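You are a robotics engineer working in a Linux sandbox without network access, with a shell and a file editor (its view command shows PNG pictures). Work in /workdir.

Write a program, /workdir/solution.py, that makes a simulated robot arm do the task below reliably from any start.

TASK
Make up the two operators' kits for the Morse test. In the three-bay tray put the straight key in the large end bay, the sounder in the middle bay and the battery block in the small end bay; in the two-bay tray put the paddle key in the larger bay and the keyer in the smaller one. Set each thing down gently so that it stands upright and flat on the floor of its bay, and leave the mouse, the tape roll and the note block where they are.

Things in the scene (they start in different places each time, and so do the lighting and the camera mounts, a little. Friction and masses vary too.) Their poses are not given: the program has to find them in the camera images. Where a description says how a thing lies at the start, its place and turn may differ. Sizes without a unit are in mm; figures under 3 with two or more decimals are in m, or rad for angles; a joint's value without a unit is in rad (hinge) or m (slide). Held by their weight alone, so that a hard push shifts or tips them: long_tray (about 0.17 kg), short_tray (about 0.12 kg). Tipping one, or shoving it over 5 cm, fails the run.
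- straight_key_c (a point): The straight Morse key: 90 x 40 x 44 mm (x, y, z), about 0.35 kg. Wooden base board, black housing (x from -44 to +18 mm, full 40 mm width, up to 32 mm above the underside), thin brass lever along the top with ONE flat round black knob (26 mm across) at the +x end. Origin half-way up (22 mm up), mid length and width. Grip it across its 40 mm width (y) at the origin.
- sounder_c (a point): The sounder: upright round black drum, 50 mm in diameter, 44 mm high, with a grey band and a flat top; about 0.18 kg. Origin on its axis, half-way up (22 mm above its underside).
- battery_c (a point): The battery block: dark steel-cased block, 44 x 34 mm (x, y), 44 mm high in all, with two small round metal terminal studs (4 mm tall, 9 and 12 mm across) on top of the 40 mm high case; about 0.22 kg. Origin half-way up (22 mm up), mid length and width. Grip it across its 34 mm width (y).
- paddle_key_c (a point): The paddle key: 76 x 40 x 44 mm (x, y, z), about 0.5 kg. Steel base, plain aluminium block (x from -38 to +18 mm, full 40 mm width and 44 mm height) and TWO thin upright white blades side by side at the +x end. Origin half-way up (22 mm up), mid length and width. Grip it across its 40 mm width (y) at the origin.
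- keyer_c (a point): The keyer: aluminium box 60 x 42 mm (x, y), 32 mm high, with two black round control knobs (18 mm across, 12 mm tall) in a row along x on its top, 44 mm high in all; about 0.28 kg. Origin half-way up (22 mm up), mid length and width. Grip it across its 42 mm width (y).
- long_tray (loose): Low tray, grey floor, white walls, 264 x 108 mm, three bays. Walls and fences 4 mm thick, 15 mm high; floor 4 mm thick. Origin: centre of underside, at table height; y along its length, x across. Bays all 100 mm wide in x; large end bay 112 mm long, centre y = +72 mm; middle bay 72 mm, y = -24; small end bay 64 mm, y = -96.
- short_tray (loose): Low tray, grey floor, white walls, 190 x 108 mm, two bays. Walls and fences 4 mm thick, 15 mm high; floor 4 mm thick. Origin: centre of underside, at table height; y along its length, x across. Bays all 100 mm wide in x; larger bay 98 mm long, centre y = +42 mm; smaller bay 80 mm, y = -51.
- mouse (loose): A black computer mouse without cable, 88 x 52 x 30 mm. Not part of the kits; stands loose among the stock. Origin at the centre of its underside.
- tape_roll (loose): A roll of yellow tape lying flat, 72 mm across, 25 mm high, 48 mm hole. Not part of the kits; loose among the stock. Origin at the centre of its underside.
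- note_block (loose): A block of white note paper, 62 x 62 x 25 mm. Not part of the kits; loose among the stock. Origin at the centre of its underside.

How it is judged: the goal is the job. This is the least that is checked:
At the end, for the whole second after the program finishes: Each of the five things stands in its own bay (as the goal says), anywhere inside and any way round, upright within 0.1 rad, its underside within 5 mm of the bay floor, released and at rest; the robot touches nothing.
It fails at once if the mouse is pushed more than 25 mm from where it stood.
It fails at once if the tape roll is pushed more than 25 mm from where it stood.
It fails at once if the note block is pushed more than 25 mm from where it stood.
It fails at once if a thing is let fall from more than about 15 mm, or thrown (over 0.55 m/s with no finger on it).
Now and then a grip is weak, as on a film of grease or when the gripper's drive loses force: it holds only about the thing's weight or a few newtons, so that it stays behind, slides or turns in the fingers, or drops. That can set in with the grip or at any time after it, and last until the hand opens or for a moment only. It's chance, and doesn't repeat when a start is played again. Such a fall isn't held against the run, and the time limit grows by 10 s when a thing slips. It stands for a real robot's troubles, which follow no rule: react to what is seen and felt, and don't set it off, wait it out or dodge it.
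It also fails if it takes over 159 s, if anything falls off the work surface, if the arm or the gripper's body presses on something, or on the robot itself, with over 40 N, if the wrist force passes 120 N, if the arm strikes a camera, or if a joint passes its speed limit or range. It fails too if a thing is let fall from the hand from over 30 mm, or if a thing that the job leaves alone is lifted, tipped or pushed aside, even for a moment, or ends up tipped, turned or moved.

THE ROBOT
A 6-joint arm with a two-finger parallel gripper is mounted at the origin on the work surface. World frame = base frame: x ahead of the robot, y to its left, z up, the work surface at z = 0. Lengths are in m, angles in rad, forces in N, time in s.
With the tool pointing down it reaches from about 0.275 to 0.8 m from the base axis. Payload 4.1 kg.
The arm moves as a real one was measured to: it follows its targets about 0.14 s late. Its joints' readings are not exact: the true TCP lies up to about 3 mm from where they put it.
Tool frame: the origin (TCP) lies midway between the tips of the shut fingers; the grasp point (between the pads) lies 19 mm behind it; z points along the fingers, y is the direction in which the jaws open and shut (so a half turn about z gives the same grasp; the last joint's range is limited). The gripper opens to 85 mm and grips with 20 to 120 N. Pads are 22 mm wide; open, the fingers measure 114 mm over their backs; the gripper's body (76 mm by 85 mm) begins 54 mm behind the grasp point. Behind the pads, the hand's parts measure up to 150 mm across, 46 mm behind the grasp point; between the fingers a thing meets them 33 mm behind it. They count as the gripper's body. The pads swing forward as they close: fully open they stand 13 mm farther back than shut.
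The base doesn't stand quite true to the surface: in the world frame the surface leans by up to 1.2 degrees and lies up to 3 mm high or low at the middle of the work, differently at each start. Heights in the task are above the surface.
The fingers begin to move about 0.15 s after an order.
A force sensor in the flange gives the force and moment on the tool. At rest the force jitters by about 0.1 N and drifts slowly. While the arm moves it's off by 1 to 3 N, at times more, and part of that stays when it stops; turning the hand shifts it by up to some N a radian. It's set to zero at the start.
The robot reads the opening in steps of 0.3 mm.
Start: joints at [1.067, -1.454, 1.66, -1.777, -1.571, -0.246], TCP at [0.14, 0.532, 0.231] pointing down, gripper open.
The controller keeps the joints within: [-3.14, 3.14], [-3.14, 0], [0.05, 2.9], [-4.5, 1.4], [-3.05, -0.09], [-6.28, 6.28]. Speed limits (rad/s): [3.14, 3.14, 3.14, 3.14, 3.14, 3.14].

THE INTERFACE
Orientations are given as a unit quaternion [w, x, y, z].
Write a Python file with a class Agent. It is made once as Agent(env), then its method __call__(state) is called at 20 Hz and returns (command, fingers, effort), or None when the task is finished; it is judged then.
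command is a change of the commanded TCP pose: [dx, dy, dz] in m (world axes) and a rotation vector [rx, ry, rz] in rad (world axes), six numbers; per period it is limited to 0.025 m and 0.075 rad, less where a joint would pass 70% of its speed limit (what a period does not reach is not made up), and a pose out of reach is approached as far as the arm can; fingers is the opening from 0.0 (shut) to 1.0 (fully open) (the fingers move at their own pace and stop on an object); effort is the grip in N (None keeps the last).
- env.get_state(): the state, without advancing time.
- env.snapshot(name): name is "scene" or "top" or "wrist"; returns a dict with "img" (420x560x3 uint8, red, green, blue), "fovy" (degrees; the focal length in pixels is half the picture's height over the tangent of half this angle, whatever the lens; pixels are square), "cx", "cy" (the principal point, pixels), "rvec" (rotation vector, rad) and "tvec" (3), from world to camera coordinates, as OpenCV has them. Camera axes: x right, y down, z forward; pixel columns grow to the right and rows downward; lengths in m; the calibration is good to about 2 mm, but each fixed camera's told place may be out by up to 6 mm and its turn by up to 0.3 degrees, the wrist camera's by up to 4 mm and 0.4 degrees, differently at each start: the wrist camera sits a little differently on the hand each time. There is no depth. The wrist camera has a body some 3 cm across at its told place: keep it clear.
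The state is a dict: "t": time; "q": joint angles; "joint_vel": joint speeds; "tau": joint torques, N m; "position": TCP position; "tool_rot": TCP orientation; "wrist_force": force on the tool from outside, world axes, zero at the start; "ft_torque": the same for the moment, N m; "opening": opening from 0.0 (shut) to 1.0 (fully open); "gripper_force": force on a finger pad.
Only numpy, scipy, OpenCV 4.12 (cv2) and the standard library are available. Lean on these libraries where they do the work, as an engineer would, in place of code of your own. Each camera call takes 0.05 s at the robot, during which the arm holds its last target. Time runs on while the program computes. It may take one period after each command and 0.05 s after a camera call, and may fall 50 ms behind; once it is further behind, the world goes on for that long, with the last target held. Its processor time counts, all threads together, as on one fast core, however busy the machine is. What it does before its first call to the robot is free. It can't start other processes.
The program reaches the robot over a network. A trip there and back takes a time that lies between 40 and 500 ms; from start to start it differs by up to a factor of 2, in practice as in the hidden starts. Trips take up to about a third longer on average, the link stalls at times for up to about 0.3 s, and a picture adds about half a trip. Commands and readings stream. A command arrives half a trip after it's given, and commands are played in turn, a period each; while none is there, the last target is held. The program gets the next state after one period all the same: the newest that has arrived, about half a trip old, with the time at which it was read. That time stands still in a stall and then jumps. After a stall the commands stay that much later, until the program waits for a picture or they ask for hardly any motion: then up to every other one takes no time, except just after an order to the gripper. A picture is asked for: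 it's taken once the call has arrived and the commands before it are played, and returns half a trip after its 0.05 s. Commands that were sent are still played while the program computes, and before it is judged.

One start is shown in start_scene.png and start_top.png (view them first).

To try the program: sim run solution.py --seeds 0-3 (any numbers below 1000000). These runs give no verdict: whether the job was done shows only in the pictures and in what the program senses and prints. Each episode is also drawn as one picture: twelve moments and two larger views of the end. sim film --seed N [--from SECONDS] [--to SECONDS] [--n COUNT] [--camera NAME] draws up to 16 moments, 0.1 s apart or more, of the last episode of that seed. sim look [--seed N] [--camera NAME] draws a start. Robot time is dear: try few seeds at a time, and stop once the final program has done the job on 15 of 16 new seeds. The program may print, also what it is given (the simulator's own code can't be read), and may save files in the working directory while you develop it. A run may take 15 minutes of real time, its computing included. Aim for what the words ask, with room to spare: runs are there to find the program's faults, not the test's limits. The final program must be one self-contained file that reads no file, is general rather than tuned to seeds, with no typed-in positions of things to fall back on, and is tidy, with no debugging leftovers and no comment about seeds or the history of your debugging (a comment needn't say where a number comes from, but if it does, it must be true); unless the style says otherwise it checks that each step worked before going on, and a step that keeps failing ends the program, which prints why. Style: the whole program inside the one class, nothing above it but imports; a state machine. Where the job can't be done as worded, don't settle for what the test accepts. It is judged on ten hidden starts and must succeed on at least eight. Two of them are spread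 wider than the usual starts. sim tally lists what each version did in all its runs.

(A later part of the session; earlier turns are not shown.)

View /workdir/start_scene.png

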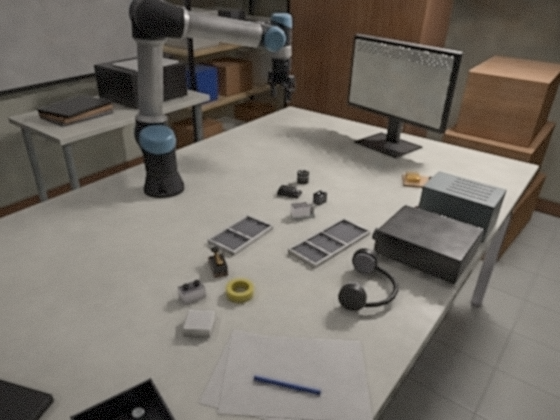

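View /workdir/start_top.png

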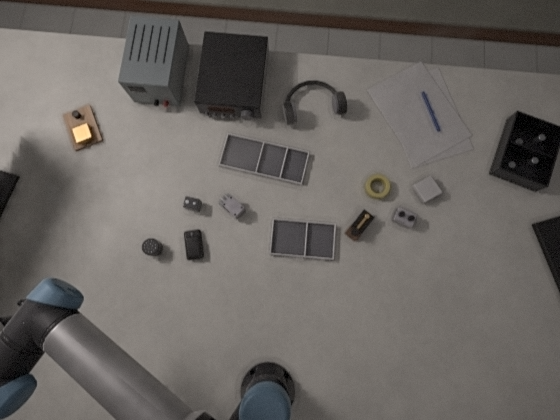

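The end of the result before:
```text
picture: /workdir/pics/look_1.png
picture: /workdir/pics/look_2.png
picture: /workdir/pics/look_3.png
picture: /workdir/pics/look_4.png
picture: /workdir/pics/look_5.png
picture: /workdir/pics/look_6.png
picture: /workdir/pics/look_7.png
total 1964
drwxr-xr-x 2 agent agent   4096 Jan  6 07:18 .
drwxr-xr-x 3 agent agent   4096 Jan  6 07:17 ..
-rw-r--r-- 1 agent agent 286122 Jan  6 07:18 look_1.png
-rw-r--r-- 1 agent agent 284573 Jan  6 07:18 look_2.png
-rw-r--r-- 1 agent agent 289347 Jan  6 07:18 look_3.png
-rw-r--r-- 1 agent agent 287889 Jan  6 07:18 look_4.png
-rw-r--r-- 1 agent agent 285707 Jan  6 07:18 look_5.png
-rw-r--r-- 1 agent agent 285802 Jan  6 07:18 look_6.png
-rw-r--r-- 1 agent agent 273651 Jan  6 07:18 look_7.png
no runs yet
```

```bash
cd /workdir; python3 -c "
import cv2,numpy as np
ims=[cv2.resize(cv2.imread(f'pics/look_{i}.png')[60:330,90:490],None,fx=2,fy=2,interpolation=cv2.INTER_CUBIC) for i in range(1,7)]
cv2.imwrite('m.png',np.vstack([np.hstack(ims[i:i+2]) for i in (0,2,4)]))"
```

View /workdir/m.png

View /workdir/pics/look_7.png

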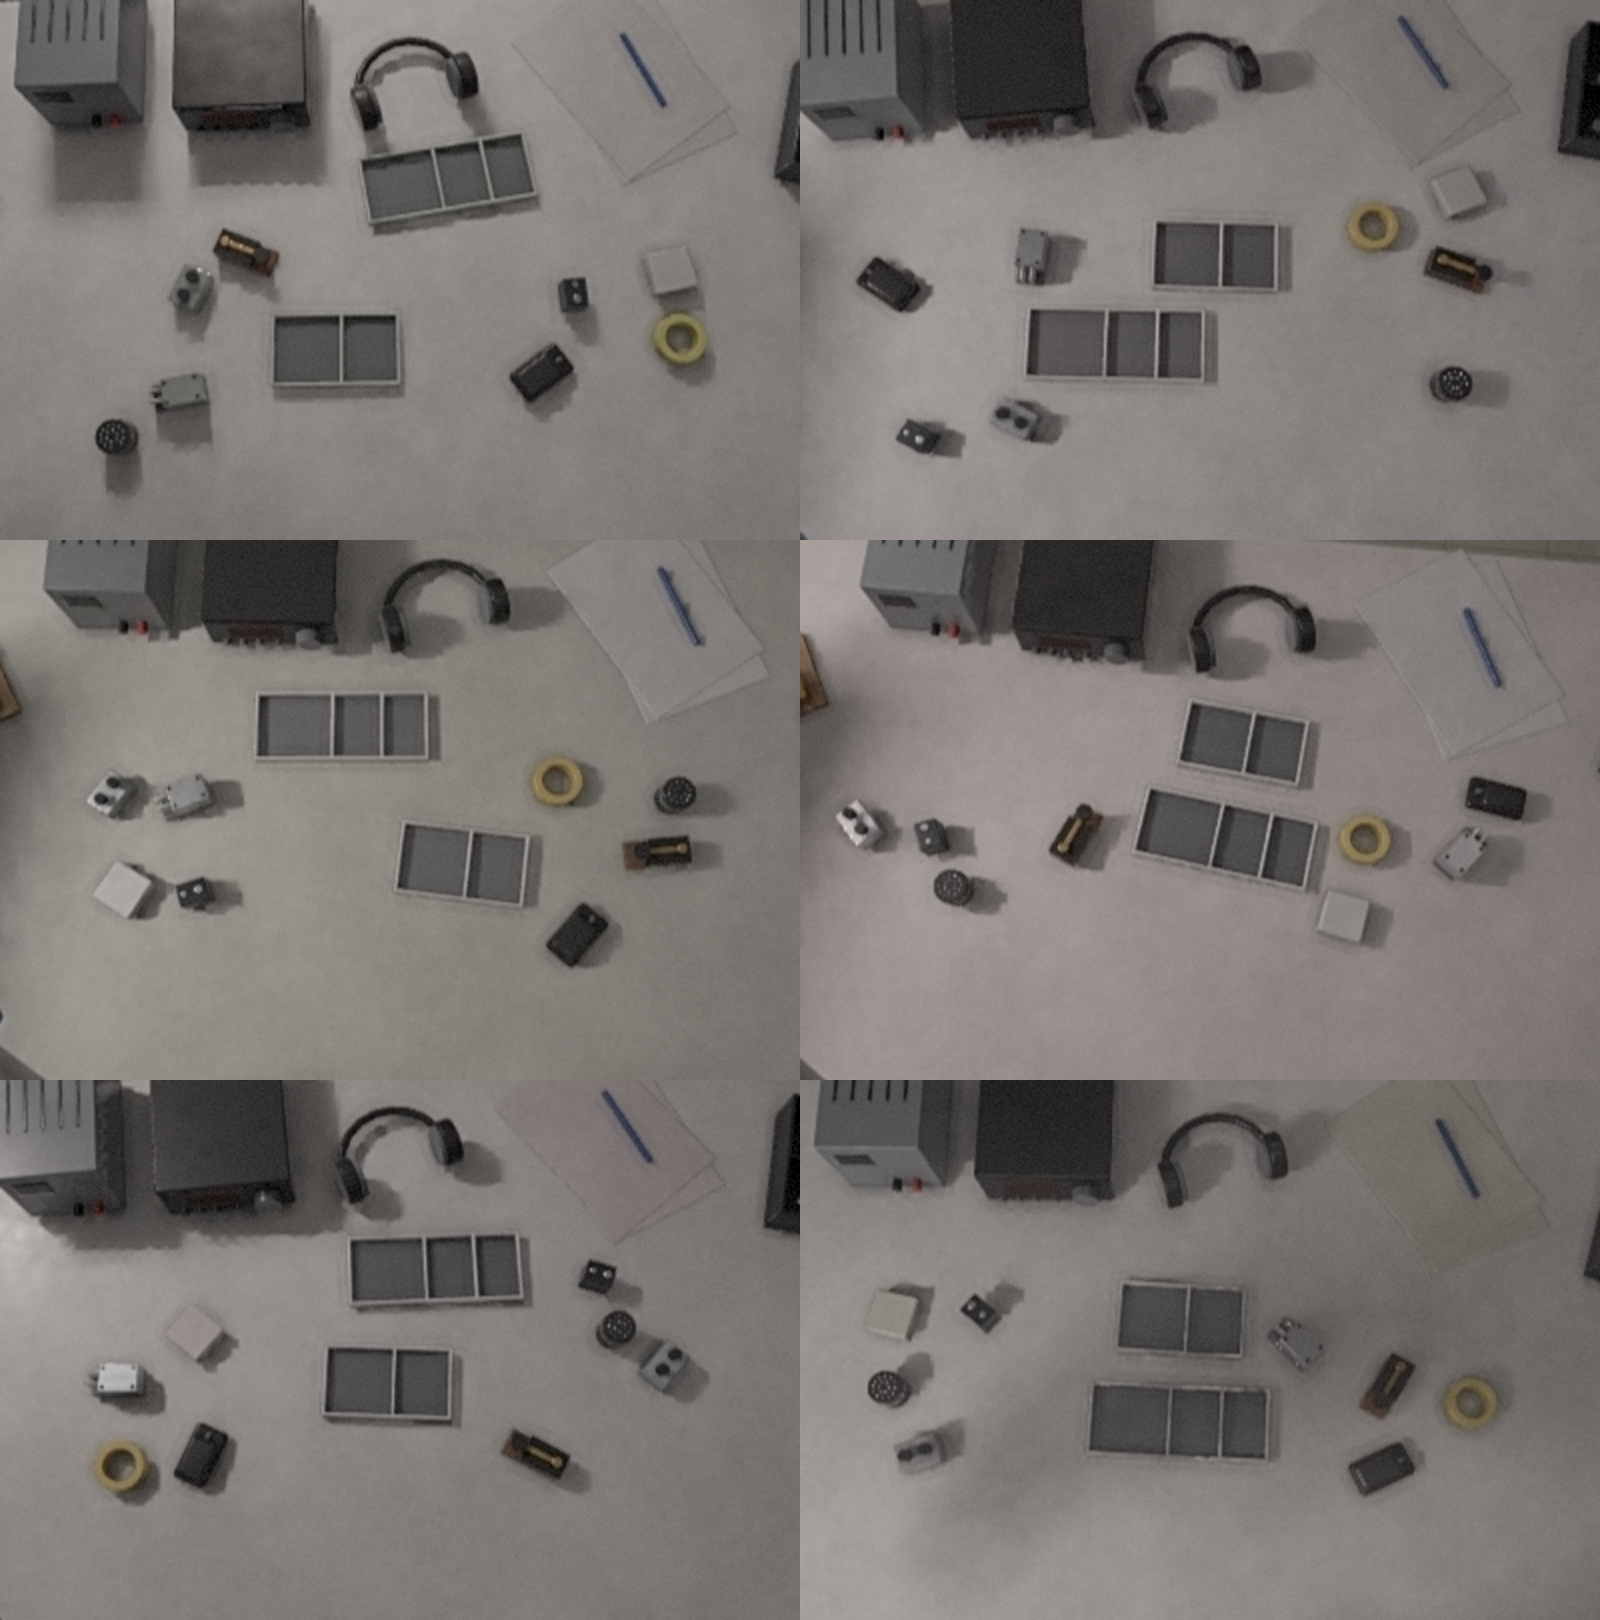

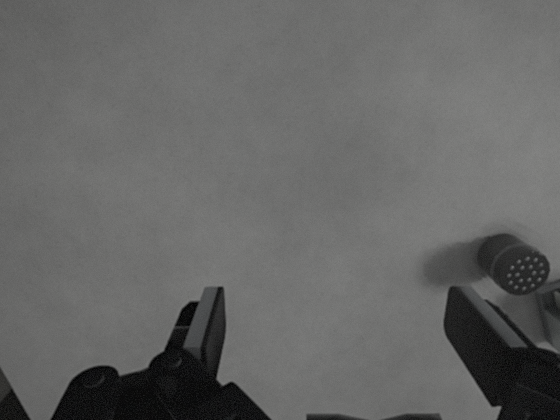

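```bash
cd /workdir; mkdir -p data; cat > probe.py <<'E'
import numpy as np, cv2, pickle, time
from scipy.spatial.transform import Rotation as R
class Agent:
    def __init__(s, env):
        s.env=env; s.g=None; s.rec=[]; s.log=[]
    def snap(s,n):
        t0=s.env.get_state()['t']
        d=s.env.snapshot(n); st=s.env.get_state(); d=dict(d); d['name']=n; d['state']=st; s.rec.append(d)
        Rc=R.from_rotvec(d['rvec']).as_matrix(); C=-Rc.T@np.array(d['tvec'])
        print(n,t0,st['t'],d['fovy'],d['cx'],d['cy'],C.round(4),list(d.keys()))
        if n=='wrist':
            Rt=R.from_quat(np.roll(st['tool_rot'],-1)).as_matrix()
            print(' in tool',(Rt.T@(C-st['position'])).round(4),(Rt.T@Rc.T).round(3).tolist())
        else: print(Rc.round(3))
    def move(s,p,yaw,f=1.):
        Rg=R.from_euler('z',yaw)*R.from_euler('x',np.pi)
        d=np.array(p)-s.p; r=(Rg*s.R.inv()).as_rotvec()
        n=int(max(np.linalg.norm(d)/0.015,np.linalg.norm(r)/0.05,4))+1
        u=np.diff(0.5-0.5*np.cos(np.linspace(0,np.pi,n+1)))
        for k in u: yield (np.r_[d*k,r*k],f,None)
        s.p=np.array(p); s.R=Rg
        for i in range(12): yield (np.zeros(6),f,None)
    def run(s):
        st=s.st; print(st)
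        s.p=np.array(st['position']); s.R=R.from_quat(np.roll(st['tool_rot'],-1)); print(s.R.as_matrix().round(3))
        for n in ('top','scene','wrist'): s.snap(n)
        y0=np.arctan2(*s.R.as_matrix()[1::-1,0]); print('yaw',y0)
        for p in ([.45,.28,.25],[.45,0,.25],[.45,-.28,.25],[.45,-.28,.12]):
            yield from s.move(p,y0)
            print(s.st['position'],s.st['q'],s.st['wrist_force']); s.snap('wrist')
        s.snap('top'); s.snap('scene')
        pickle.dump((s.rec,s.log),open('data/p0.pkl','wb'))
    def __call__(s,st):
        s.st=st; s.log.append(st)
        if s.g is None: s.g=s.run()
        return next(s.g,None)
E
sim run probe.py --seeds 1; ls data pics
```

```text
seed 1: ran (8.48 s)
  peaks (forces smoothed over 0.04 s; joint_speed as a share of its limit): {'wrist_N': 2.47, 'joint_speed': 0.32}
  printed:
    {'t': 0.0, 'q': array([ 1.066896, -1.4535  ,  1.659996, -1.777296, -1.5708  , -0.246096]), 'joint_vel': array([ 1.78830075e-04,  4.66920388e-04, -1.16741502e-03, -3.75165322e-05,
            1.36776902e-03,  4.95186978e-04]), 'tau': array([-5.41543290e-01, -2.74307895e+01, -2.27407364e+01, -2.53720522e+00,
           -2.54538024e-02,  5.48788163e-03]), 'position': array([0.1402104 , 0.53181087, 0.23130766]), 'tool_rot': array([9.51332869e-07, 7.92135739e-01, 6.10344961e-01, 2.41685408e-06]), 'wrist_force': array([0., 0., 0.]), 'ft_torque': array([0.00578516, 0.00385655, 0.00217991]), 'gripper_force': 0.0, 'opening': 1.000983606557377}
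    [[ 0.255  0.967  0.   ]
     [ 0.967 -0.255  0.   ]
     [ 0.     0.    -1.   ]]
    top 0.0 0.0917 55.20363628330949 283.46521523095015 209.9264187445104 [2.6870e-01 3.0000e-04 1.1897e+00] ['img', 'fovy', 'cx', 'cy', 'rvec', 'tvec', 'name', 'state']
    [[-0.041 -0.999 -0.007]
     [-0.979  0.041 -0.198]
     [ 0.198 -0.002 -0.98 ]]
    scene 0.0917 0.2083 49.789804572568414 271.14238431165575 219.18681831207908 [ 1.2091 -0.9809  0.7333] ['img', 'fovy', 'cx', 'cy', 'rvec', 'tvec', 'name', 'state']
    [[ 0.811  0.584 -0.008]
     [ 0.284 -0.406 -0.868]
     [-0.511  0.702 -0.496]]
    wrist 0.2083 0.3167 57.33527766755822 279.8340974121426 206.89924353678654 [0.1383 0.6172 0.3739] ['img', 'fovy', 'cx', 'cy', 'rvec', 'tvec', 'name', 'state']
     in tool [ 0.0821 -0.0236 -0.1426] [[-0.0, -0.947, -0.321], [1.0, -0.0, 0.0], [-0.0, -0.321, 0.947]]
    yaw 1.312991999999198
    [0.44999275 0.28000371 0.2499912 ] [ 0.301008 -1.509564  1.673076 -1.7343   -1.5708   -1.011984] [-0.0032453   0.40879231  0.07236375]
    wrist 2.275 2.4167 57.33527766755822 279.8340974121426 206.89924353678654 [0.4481 0.3654 0.3926] ['img', 'fovy', 'cx', 'cy', 'rvec', 'tvec', 'name', 'state']
     in tool [ 0.0821 -0.0236 -0.1426] [[-0.0, -0.947, -0.321], [1.0, -0.0, 0.0], [-0.0, -0.321, 0.947]]
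    [4.49999299e-01 4.55899793e-06 2.49999087e-01] [-0.302352 -1.706964  1.862352 -1.726188 -1.5708   -1.615332] [-0.04623176  0.92417272 -0.30524698]
    wrist 3.9583 4.0833 57.33527766755822 279.8340974121426 206.89924353678654 [0.4481 0.0854 0.3926] ['img', 'fovy', 'cx', 'cy', 'rvec', 'tvec', 'name', 'state']
     in tool [ 0.0821 -0.0236 -0.1426] [[-0.0, -0.947, -0.321], [1.0, -0.0, 0.0], [-0.0, -0.321, 0.947]]
    [ 0.45000028 -0.27999126  0.24999735] [-0.812196 -1.509576  1.673076 -1.7343   -1.570788 -2.125188] [ 0.14696022  0.51866139 -0.06558508]
    wrist 5.6417 5.7583 57.33527766755822 279.8340974121426 206.89924353678654 [ 0.4481 -0.1946  0.3926] ['img', 'fovy', 'cx', 'cy', 'rvec', 'tvec', 'name', 'state']
     in tool [ 0.0821 -0.0236 -0.1426] [[-0.0, -0.947, -0.321], [1.0, -0.0, 0.0], [-0.0, -0.321, 0.947]]
    [ 0.44999587 -0.27999555  0.12000274] [-0.812208 -1.407     1.909824 -2.073588 -1.570788 -2.1252  ] [0.5403241  0.52767993 0.2617187 ]
    wrist 6.8083 6.9417 57.33527766755822 279.8340974121426 206.89924353678654 [ 0.4481 -0.1946  0.2626] ['img', 'fovy', 'cx', 'cy', 'rvec', 'tvec', 'name', 'state']
     in tool [ 0.0821 -0.0236 -0.1426] [[-0.0, -0.947, -0.321], [1.0, -0.0, 0.0], [-0.0, -0.321, 0.947]]
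    top 6.9417 7.05 55.20363628330949 283.46521523095015 209.9264187445104 [2.6870e-01 3.0000e-04 1.1897e+00] ['img', 'fovy', 'cx', 'cy', 'rvec', 'tvec', 'name', 'state']
    [[-0.041 -0.999 -0.007]
     [-0.979  0.041 -0.198]
     [ 0.198 -0.002 -0.98 ]]
    scene 7.05 7.1583 49.789804572568414 271.14238431165575 219.18681831207908 [ 1.2091 -0.9809  0.7333] ['img', 'fovy', 'cx', 'cy', 'rvec', 'tvec', 'name', 'state']
    [[ 0.811  0.584 -0.008]
     [ 0.284 -0.406 -0.868]
     [-0.511  0.702 -0.496]]
seed 1 drawn, picture: /workdir/pics/film_1_1.png
1 run
data:
p0.pkl

pics:
film_1_1.png
look_1.png
look_2.png
look_3.png
look_4.png
look_5.png
look_6.png
look_7.png
```

```bash
cd /workdir; python3 -c "
import cv2,numpy as np,pickle
rec,log=pickle.load(open('data/p0.pkl','rb'))
ims=[cv2.resize(r['img'][...,::-1],None,fx=1.6,fy=1.6,interpolation=cv2.INTER_CUBIC) for r in rec[3:9]]
cv2.imwrite('m.png',np.vstack([np.hstack(ims[i:i+2]) for i in (0,2,4)]))
for s in log[:70]: print(round(s['t'],3),s['position'].round(4),s['wrist_force'].round(2))"
```

View /workdir/m.png

```text
0.0 [0.1402 0.5318 0.2313] [0. 0. 0.]
0.375 [0.1402 0.5318 0.2313] [-0.14 -0.03 -0.14]
0.425 [0.1403 0.5318 0.2313] [-0.2   0.28 -0.08]
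0.467 [0.1405 0.5316 0.2313] [-0.46  0.79  0.32]
0.525 [0.1419 0.5304 0.2314] [-0.97  1.63  0.34]
0.575 [0.1447 0.5281 0.2315] [-0.35  1.9   1.01]
0.617 [0.1483 0.5252 0.2317] [-1.91  1.84 -0.45]
0.675 [0.1555 0.5194 0.2322] [-2.08  1.38 -1.07]
0.717 [0.1623 0.5141 0.2326] [-0.55  1.06 -1.84]
0.775 [0.1737 0.5049 0.2333] [-1.03  1.9  -2.42]
0.825 [0.1853 0.4957 0.234 ] [-1.53  0.77 -0.6 ]
0.867 [0.196  0.4872 0.2347] [-0.38  0.76 -1.13]
0.925 [0.2116 0.4747 0.2357] [-2.31  1.04 -1.6 ]
0.967 [0.2238 0.4649 0.2364] [ 0.44  1.39 -0.53]
1.017 [0.2395 0.4523 0.2373] [-0.48 -0.36  0.96]
1.075 [0.2591 0.4366 0.2385] [-2.31  1.62  0.87]
1.117 [0.2735 0.425  0.2394] [-1.9  -0.21 -0.75]
1.175 [0.2941 0.4084 0.2407] [-2.67 -0.17 -2.66]
1.217 [0.3088 0.3964 0.2415] [-0.34  0.69 -0.57]
1.267 [0.3263 0.3822 0.2426] [0.63 1.35 0.6 ]
1.325 [0.3462 0.366  0.2438] [0.85 0.51 0.98]
1.375 [0.3625 0.3527 0.2447] [1.57 1.4  0.99]
1.425 [0.3779 0.3401 0.2456] [ 3.57  1.1  -1.09]
1.467 [0.3898 0.3302 0.2464] [ 1.32  1.37 -1.54]
1.525 [0.4051 0.3176 0.2473] [ 0.84 -0.14  0.6 ]
1.567 [0.4147 0.3096 0.2479] [ 0.81  0.14 -0.63]
1.625 [0.4256 0.3005 0.2485] [-0.36  0.97 -0.96]
1.675 [0.4332 0.2941 0.2489] [-1.09  0.65  0.22]
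1.725 [0.4394 0.2889 0.2493] [-0.46 -0.44 -0.1 ]
1.767 [0.4434 0.2856 0.2495] [-0.13  0.17  0.13]
1.817 [0.4465 0.2829 0.2497] [0.55 0.38 0.34]
1.875 [0.4485 0.2812 0.2498] [0.54 0.41 0.56]
1.925 [0.4493 0.2806 0.2499] [ 0.37 -0.08  0.31]
1.967 [0.4496 0.2803 0.2499] [-0.07  0.75  0.32]
2.025 [0.4498 0.2801 0.25  ] [-0.07  0.4   0.17]
2.075 [0.4499 0.2801 0.25  ] [0.07 0.39 0.02]
2.125 [0.45 0.28 0.25] [0.06 0.34 0.13]
2.167 [0.45 0.28 0.25] [-0.01  0.53 -0.02]
2.225 [0.45 0.28 0.25] [0.16 0.57 0.19]
2.275 [0.45 0.28 0.25] [-0.    0.41  0.07]
2.458 [0.45 0.28 0.25] [-0.26  0.48 -0.01]
2.517 [0.45   0.2799 0.25  ] [-0.32  0.65  0.15]
2.558 [0.45   0.2795 0.25  ] [-0.09  1.82 -0.45]
2.617 [0.4499 0.2768 0.2499] [0.61 2.15 0.99]
2.658 [0.45   0.2729 0.2499] [0.28 2.09 1.22]
2.708 [0.4501 0.2654 0.25  ] [0.36 0.69 0.61]
2.767 [0.4502 0.2526 0.25  ] [-1.01  2.32  1.  ]
2.817 [0.4504 0.2385 0.25  ] [-0.96  1.2   1.82]
2.867 [0.4506 0.2217 0.2501] [ 0.43  3.2  -0.36]
2.908 [0.4508 0.2063 0.2501] [-0.13 -0.35 -0.19]
2.967 [0.4509 0.1838 0.2502] [-1.64  1.39  0.18]
3.017 [0.4511 0.163  0.2502] [ 0.24  0.62 -0.96]
3.067 [0.4512 0.1413 0.2502] [-1.09  0.25 -0.75]
3.117 [0.4513 0.1192 0.2502] [ 1.43 -0.75  0.57]
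3.158 [0.4513 0.1012 0.2502] [ 1.49 -1.14  0.11]
3.217 [0.4512 0.0771 0.2501] [ 1.29  0.17 -1.38]
3.267 [0.4511 0.0583 0.2501] [ 0.39 -0.02 -1.28]
3.308 [0.451  0.0442 0.2501] [-0.41  0.57 -0.6 ]
3.358 [0.4508 0.0298 0.2501] [-2.02 -1.15 -0.39]
3.417 [0.4505 0.0167 0.25  ] [ 1.61 -0.89  1.07]
3.458 [0.4504 0.0102 0.25  ] [-0.09 -1.33  0.7 ]
3.517 [0.4502 0.0046 0.25  ] [-1.24 -0.48  0.04]
3.567 [0.4501 0.0022 0.25  ] [-0.35 -0.18 -0.94]
3.608 [0.4501 0.0012 0.25  ] [ 0.25  0.4  -0.59]
3.667 [0.45   0.0005 0.25  ] [-0.1   0.57 -0.34]
3.708 [4.5e-01 3.0e-04 2.5e-01] [ 0.27  0.6  -0.61]
3.767 [4.5e-01 1.0e-04 2.5e-01] [ 0.04  0.83 -0.67]
3.817 [4.5e-01 1.0e-04 2.5e-01] [ 0.55  0.66 -0.59]
3.858 [0.45 0.   0.25] [ 0.2   0.96 -0.41]
3.908 [0.45 0.   0.25] [-0.03  0.79 -0.07]
```

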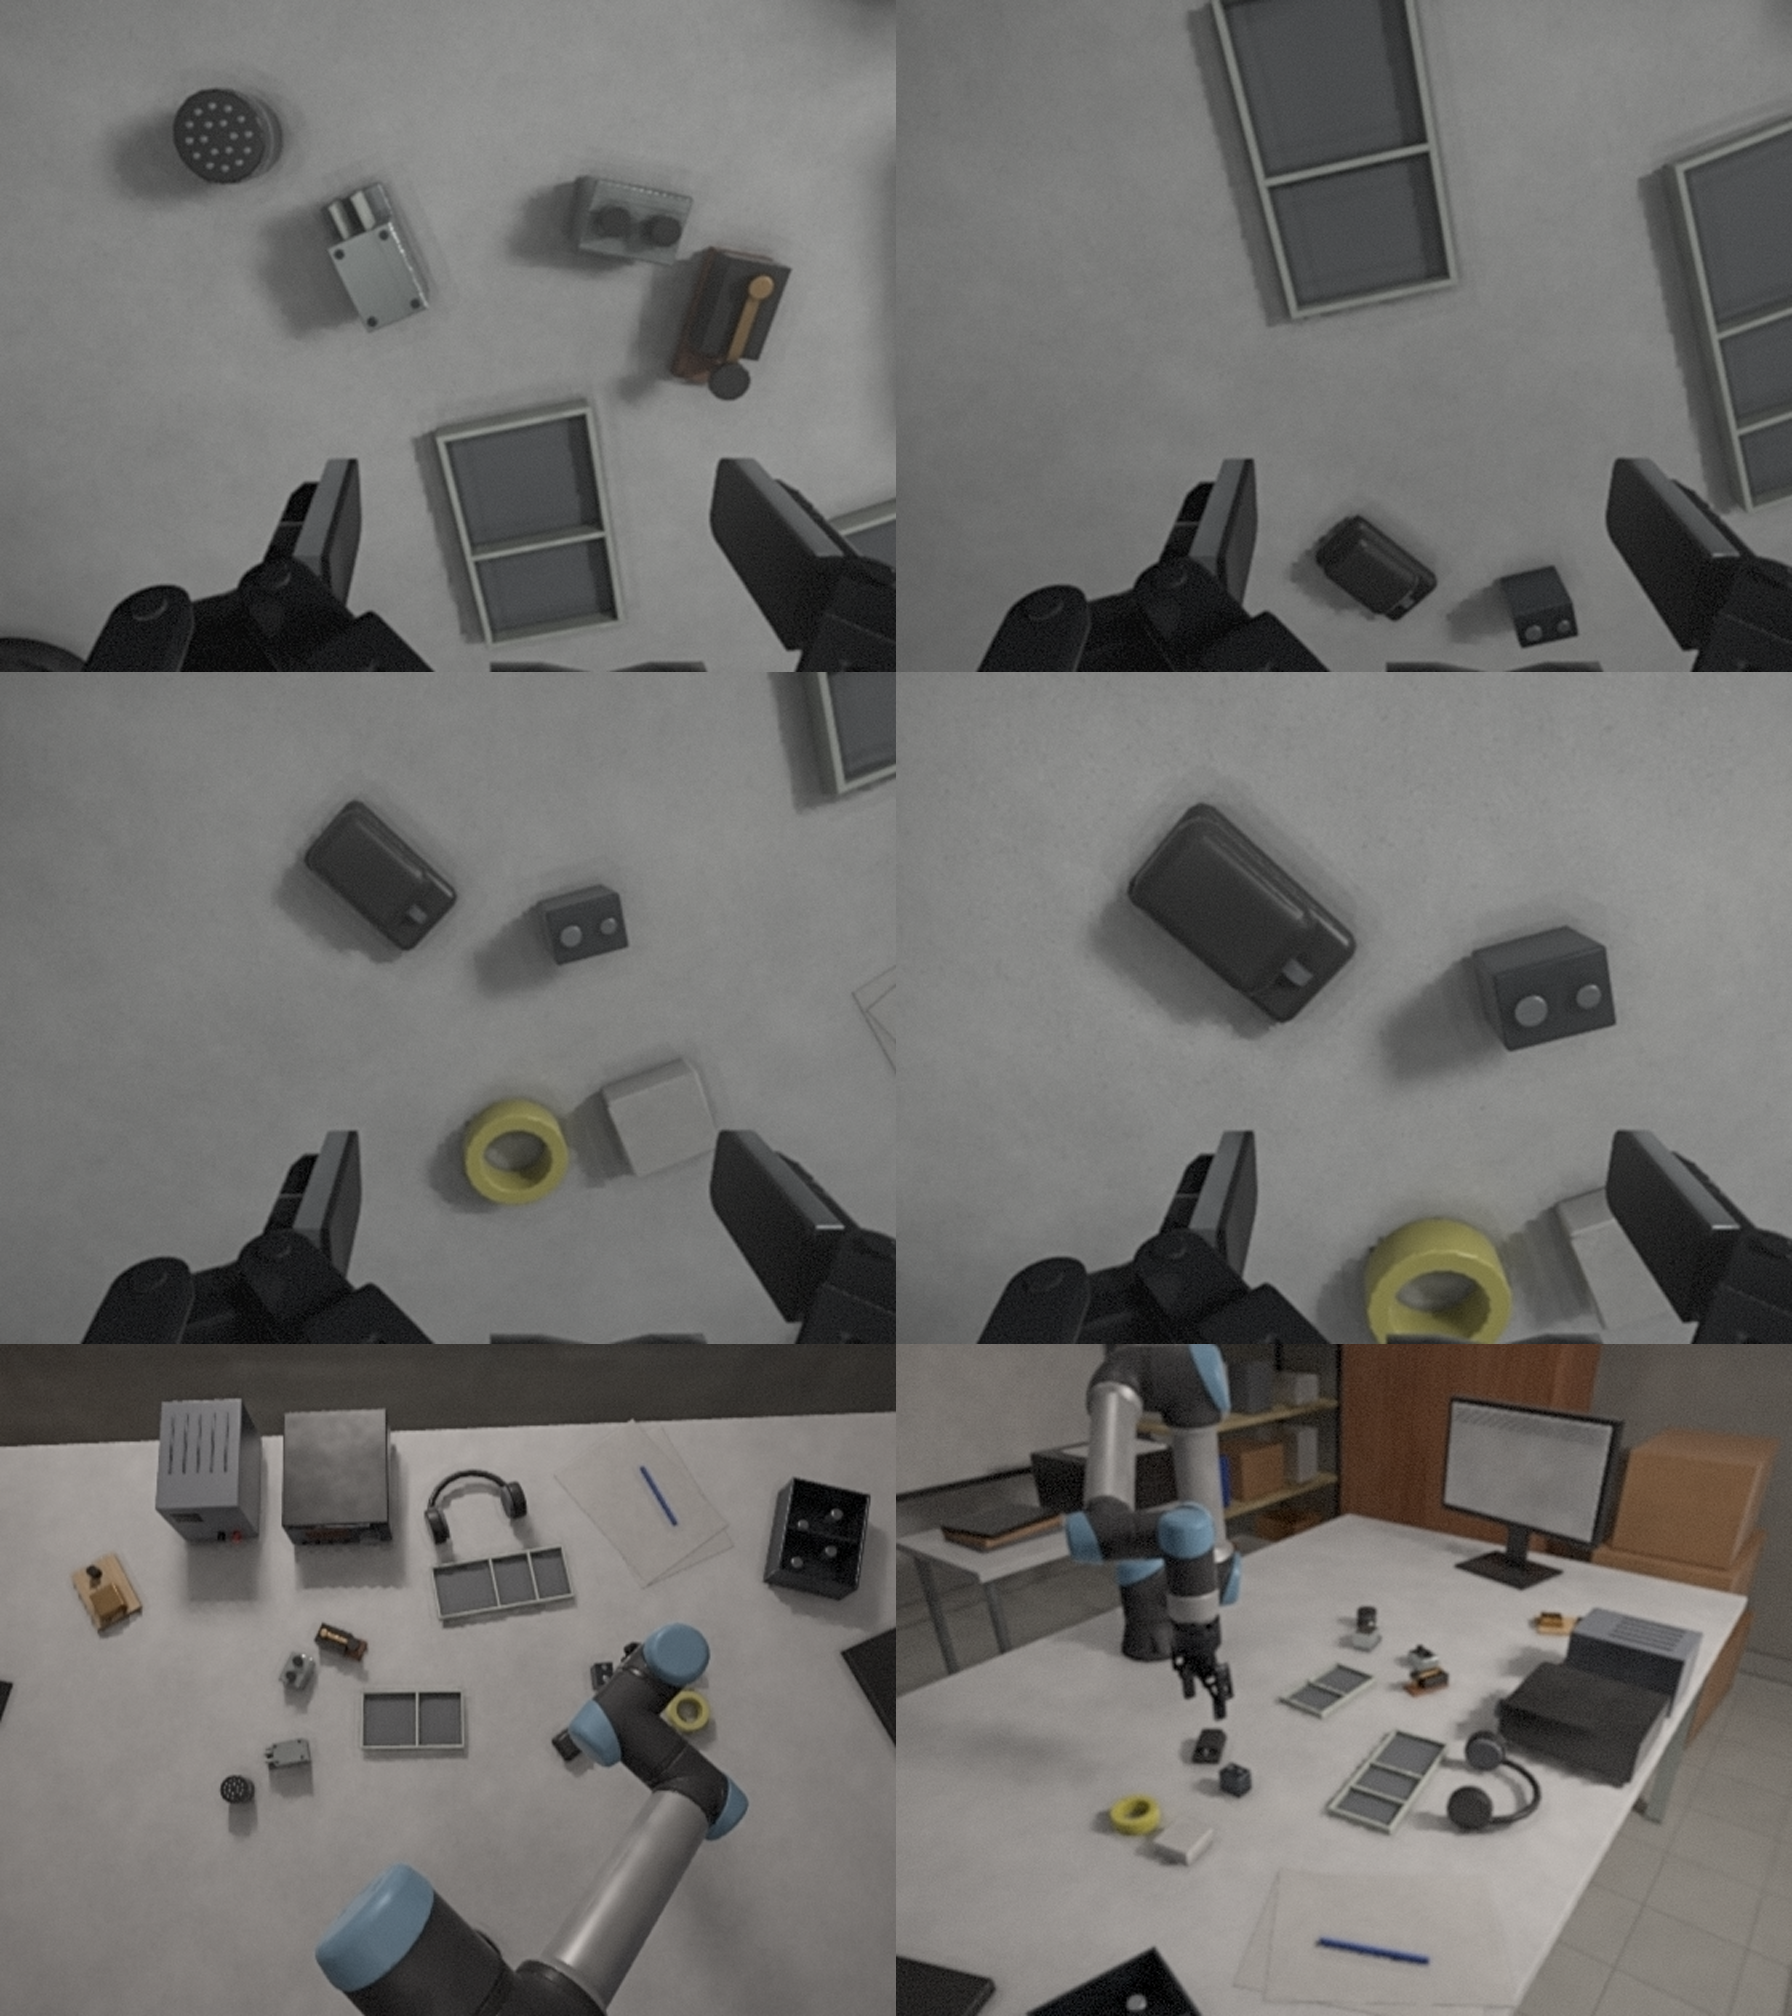

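```bash
cd /workdir; cat > probe.py <<'E'
import numpy as np, cv2, pickle, time, glob
from scipy.spatial.transform import Rotation as R
class Agent:
    def __init__(s, env):
        s.env=env; s.g=None; s.rec=[]; s.log=[]
    def snap(s,n):
        t0=s.env.get_state()['t']
        d=s.env.snapshot(n); st=s.env.get_state(); d=dict(d); d['name']=n; d['state']=st; s.rec.append(d)
        Rc=R.from_rotvec(d['rvec']).as_matrix(); C=-Rc.T@np.array(d['tvec'])
        if len(s.rec)==3:
            Rt=R.from_quat(np.roll(st['tool_rot'],-1)).as_matrix()
            print(st['t']-t0,d['fovy'],d['cx'],d['cy'],' in tool',(Rt.T@(C-st['position'])).round(4),(Rt.T@Rc.T).round(3).tolist())
    def move(s,p,yaw,tilt=0,f=1.):
        Rg=R.from_euler('z',yaw)*R.from_euler('y',-tilt)*R.from_euler('x',np.pi)
        d=np.array(p)-s.p; r=(Rg*s.R.inv()).as_rotvec()
        n=int(max(np.linalg.norm(d)/0.014,np.linalg.norm(r)/0.045,4))+1
        u=np.diff(0.5-0.5*np.cos(np.linspace(0,np.pi,n+1)))
        for k in u: yield (np.r_[d*k,r*k],f,None)
        s.p=np.array(p); s.R=Rg
        for i in range(8): yield (np.zeros(6),f,None)
    def run(s):
        st=s.st
        s.p=np.array(st['position']); s.R=R.from_quat(np.roll(st['tool_rot'],-1))
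        for n in ('top','scene','wrist'): s.snap(n)
        for y in (.36,.12,-.12,-.36):
            yield from s.move([.54,y-.06,.32],np.pi/2,.17); s.snap('wrist')
        yield from s.move([.50,-.25,.22],0,.17); s.snap('wrist')
        yield from s.move([.52,.05,.30],-np.pi/2,.17); s.snap('wrist')
        print(s.st['position'],s.st['q'])
        pickle.dump((s.rec,s.log),open('data/s%d.pkl'%len(glob.glob('data/s*.pkl')),'wb'))
    def __call__(s,st):
        s.st=st; s.log.append(st)
        if s.g is None: s.g=s.run()
        return next(s.g,None)
E
for s in 2 3 4 5 6; do sim run probe.py --seeds $s; done; ls data
python3 -c "
import cv2,numpy as np,pickle
rows=[]
for i in (0,3,4):
  rec,log=pickle.load(open(f'data/s{i}.pkl','rb'))
  ims=[r['img'][...,::-1] for r in rec[3:9]]
  rows+=[np.hstack(ims[:3]),np.hstack(ims[3:])]
cv2.imwrite('m.png',np.vstack(rows))"
```

View /workdir/m.png

```text
seed 2: ran (12.96 s)
  peaks (forces smoothed over 0.04 s; joint_speed as a share of its limit): {'wrist_N': 2.98, 'joint_speed': 0.64}
  printed:
    0.125 57.33527766755822 279.8340974121426 206.89924353678654  in tool [ 0.0821 -0.0236 -0.1426] [[-0.0, -0.947, -0.321], [1.0, -0.0, 0.0], [-0.0, -0.321, 0.947]]
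    [0.52001069 0.04985842 0.29994527] [-0.07344  -1.523748  1.573272 -1.633128 -1.7403    1.495092]
seed 2 drawn, picture: /workdir/pics/film_2_2.png
1 run
seed 3: ran (13.02 s)
  peaks (forces smoothed over 0.04 s; joint_speed as a share of its limit): {'wrist_N': 1.58, 'joint_speed': 0.64}
  printed:
    0.1416 57.33527766755822 279.8340974121426 206.89924353678654  in tool [ 0.0821 -0.0236 -0.1426] [[-0.0, -0.947, -0.321], [1.0, -0.0, 0.0], [-0.0, -0.321, 0.947]]
    [0.52002215 0.04993164 0.29998226] [-0.073284 -1.523676  1.573092 -1.632972 -1.740324  1.495836]
seed 3 drawn, picture: /workdir/pics/film_3_3.png
1 run
seed 4: ran (12.74 s)
  peaks (forces smoothed over 0.04 s; joint_speed as a share of its limit): {'wrist_N': 2.28, 'joint_speed': 0.64}
  printed:
    0.12499999999999997 57.33527766755822 279.8340974121426 206.89924353678654  in tool [ 0.0821 -0.0236 -0.1426] [[-0.0, -0.947, -0.321], [1.0, -0.0, 0.0], [-0.0, -0.321, 0.947]]
    [0.52000486 0.04996389 0.29998174] [-0.073224 -1.523628  1.573008 -1.632804 -1.740324  1.496148]
seed 4 drawn, picture: /workdir/pics/film_4_4.png
1 run
seed 5: ran (12.9 s)
  peaks (forces smoothed over 0.04 s; joint_speed as a share of its limit): {'wrist_N': 1.56, 'joint_speed': 0.64}
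  printed:
    0.10830000000000001 57.33527766755822 279.8340974121426 206.89924353678654  in tool [ 0.0821 -0.0236 -0.1426] [[-0.0, -0.947, -0.321], [1.0, -0.0, 0.0], [-0.0, -0.321, 0.947]]
    [0.52000241 0.04984073 0.29993945] [-0.073488 -1.523796  1.573344 -1.633188 -1.740276  1.4949  ]
seed 5 drawn, picture: /workdir/pics/film_5_5.png
1 run
seed 6: ran (12.89 s)
  peaks (forces smoothed over 0.04 s; joint_speed as a share of its limit): {'wrist_N': 2.84, 'joint_speed': 0.64}
  printed:
    0.125 57.33527766755822 279.8340974121426 206.89924353678654  in tool [ 0.0821 -0.0236 -0.1426] [[-0.0, -0.947, -0.321], [1.0, -0.0, 0.0], [-0.0, -0.321, 0.947]]
    [0.52000436 0.04979397 0.29992962] [-0.073572 -1.523844  1.57344  -1.633308 -1.740288  1.49448 ]
seed 6 drawn, picture: /workdir/pics/film_6_6.png
1 run
p0.pkl
s0.pkl
s1.pkl
s2.pkl
s3.pkl
s4.pkl
```

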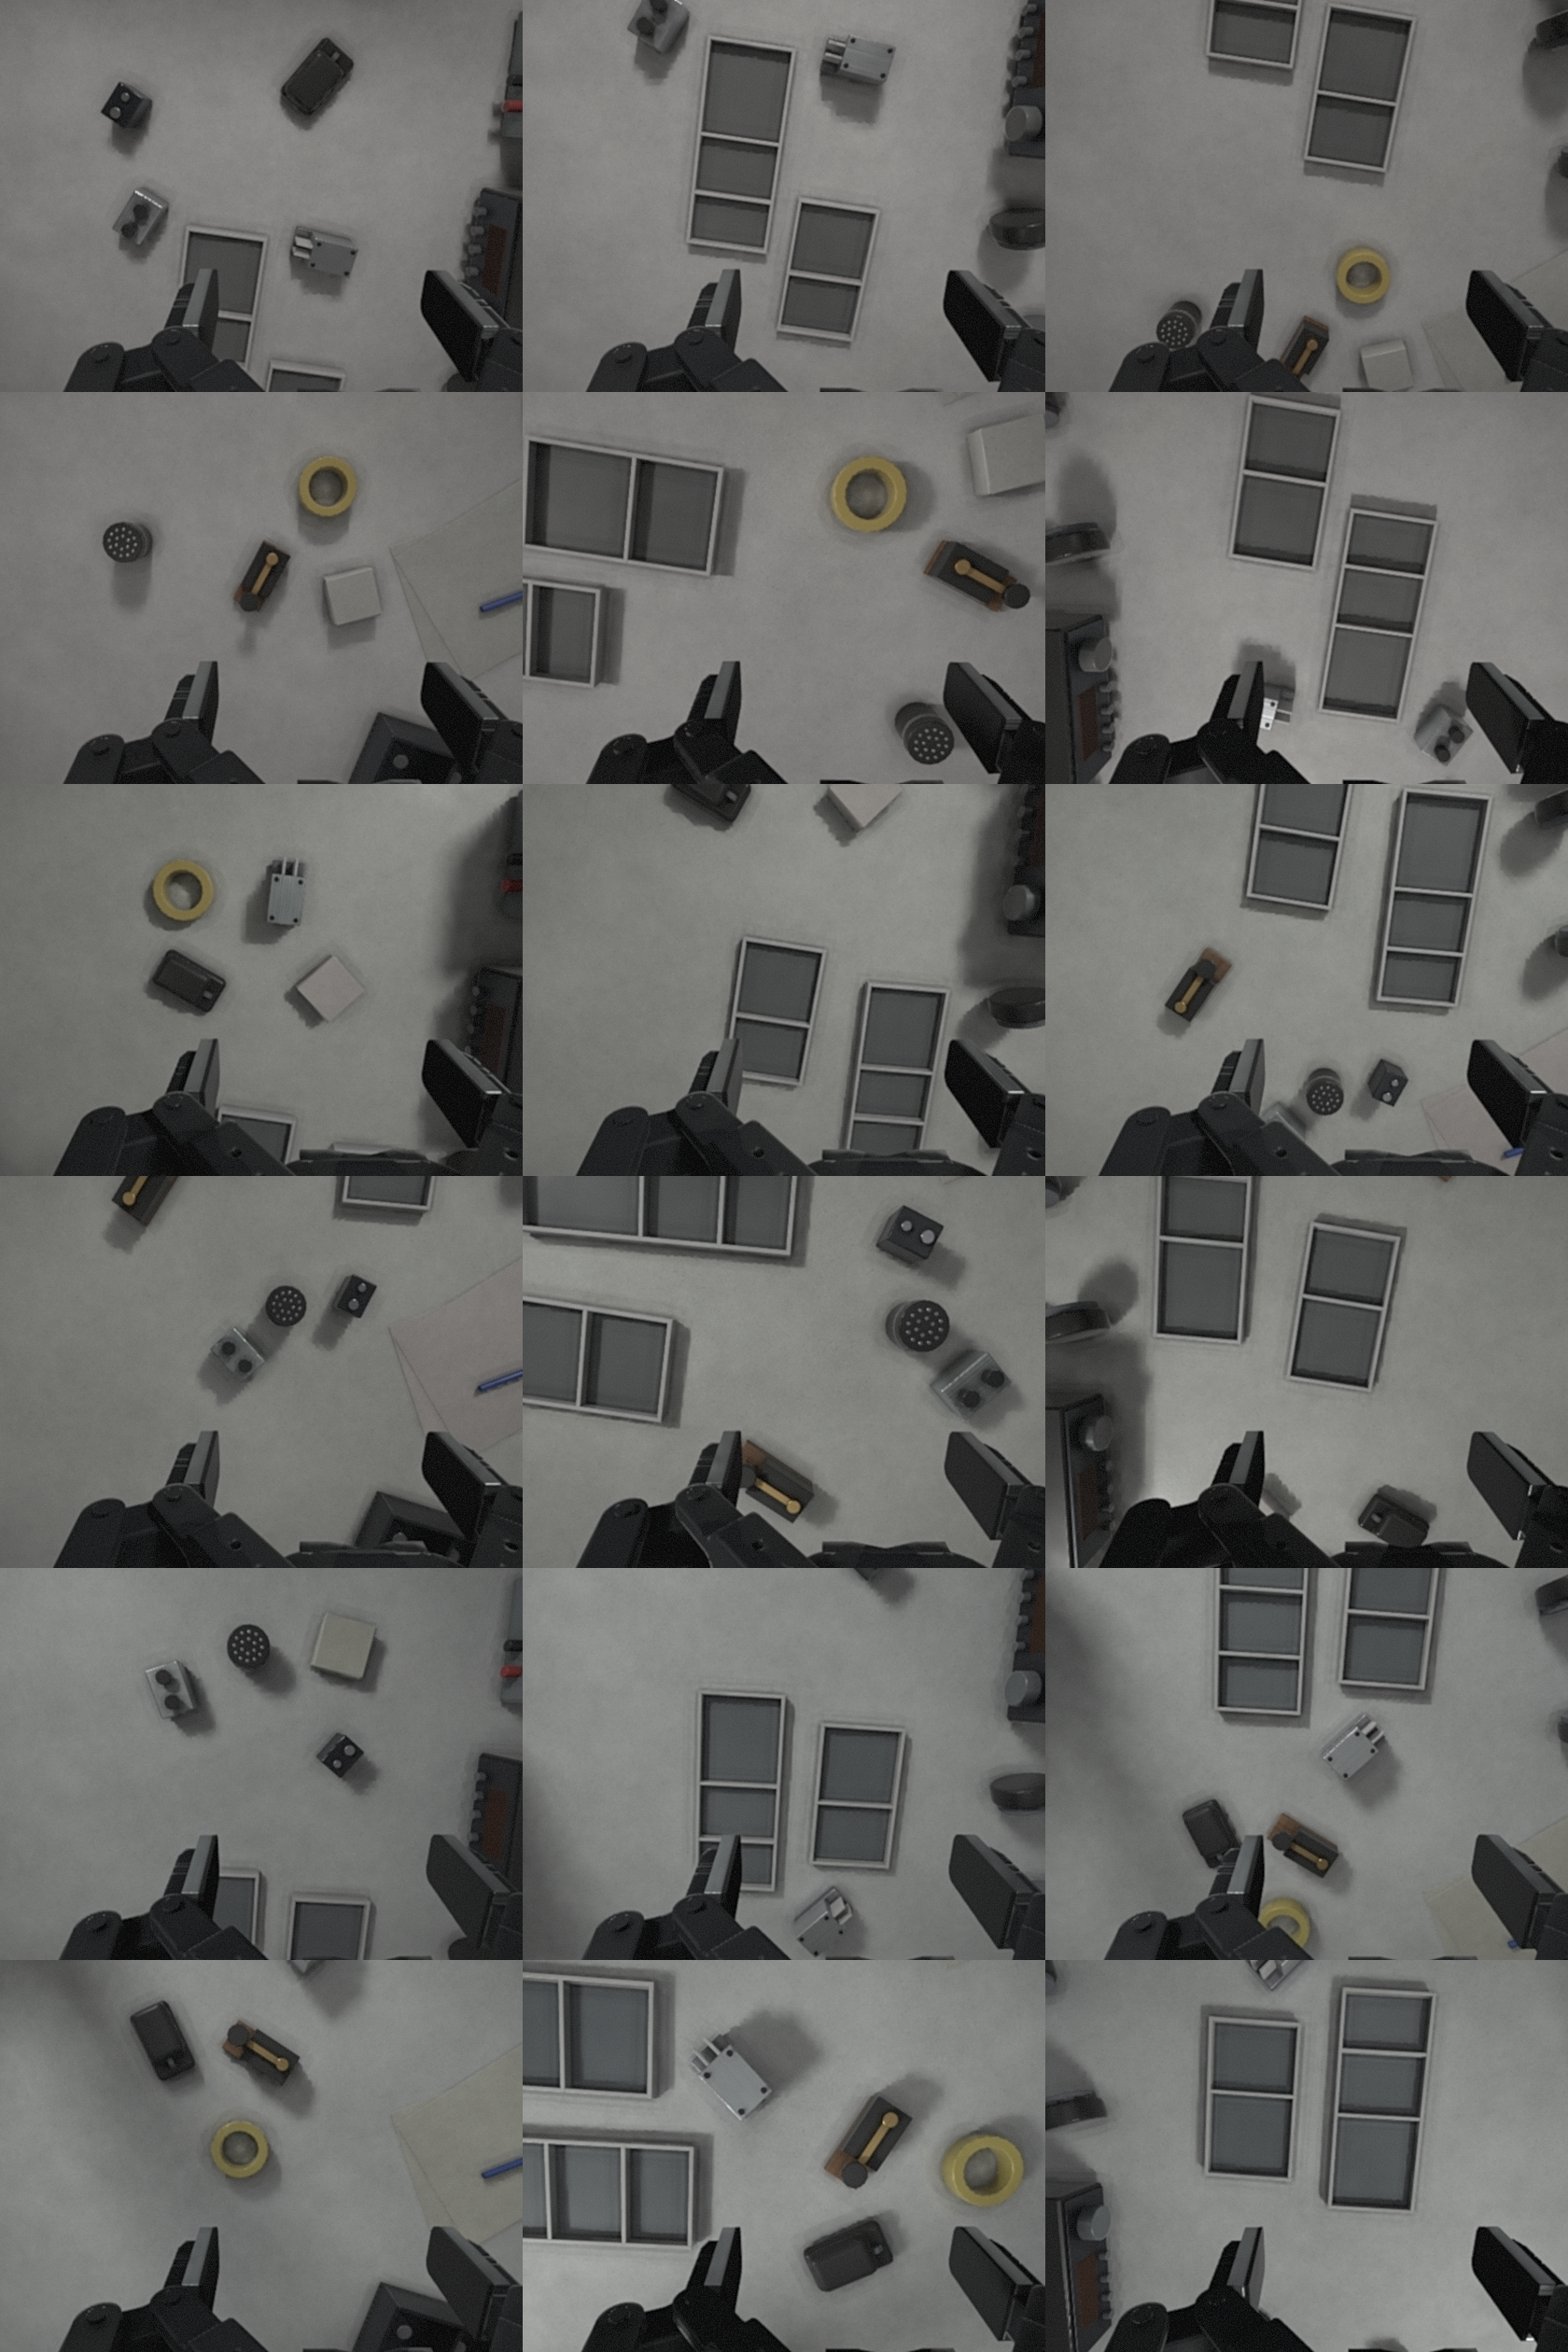

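```bash
cd /workdir; cat > rect.py <<'E'
import cv2,numpy as np,pickle
def K(r):
    f=210/np.tan(np.radians(r['fovy'])/2); return np.array([[f,0,r['cx']],[0,f,r['cy']],[0,0,1]])
def crop(r,uv,z):
    Rc=cv2.Rodrigues(np.array(r['rvec']))[0]; t=np.array(r['tvec']); C=-Rc.T@t
    d=Rc.T@np.linalg.inv(K(r))@[*uv,1]; p=C+d*(z-C[2])/d[2]
    s=.00025;n=520
    H=K(r)@np.c_[Rc[:,0]*s,-Rc[:,1]*s,Rc@(p+[-n/2*s,n/2*s,0])+t]
    im=cv2.warpPerspective(r['img'][...,::-1],H,(n,n),flags=cv2.WARP_INVERSE_MAP|cv2.INTER_CUBIC)
    im=cv2.convertScaleAbs(im,alpha=1.6)
    for k in range(20,n,40): cv2.line(im,(k,0),(k,8),(0,0,255)); cv2.line(im,(0,k),(8,k),(0,0,255))
    return im
L=lambda n:pickle.load(open(f'data/{n}.pkl','rb'))[0]
p,a,e,d=L('p0'),L('s0'),L('s4'),L('s3')
ims=[crop(p[3],(235,170),.044),crop(p[3],(398,143),.044),crop(p[3],(462,200),.044),
crop(p[6],(415,205),.044),crop(p[6],(218,150),.03),crop(a[7],(495,200),.044),
crop(e[7],(225,125),.044),crop(e[7],(375,195),.044),crop(d[7],(485,230),.044)]
cv2.imwrite('m.png',np.vstack([np.hstack(ims[i:i+3]) for i in (0,3,6)]))
E
python3 rect.py
```

View /workdir/m.png

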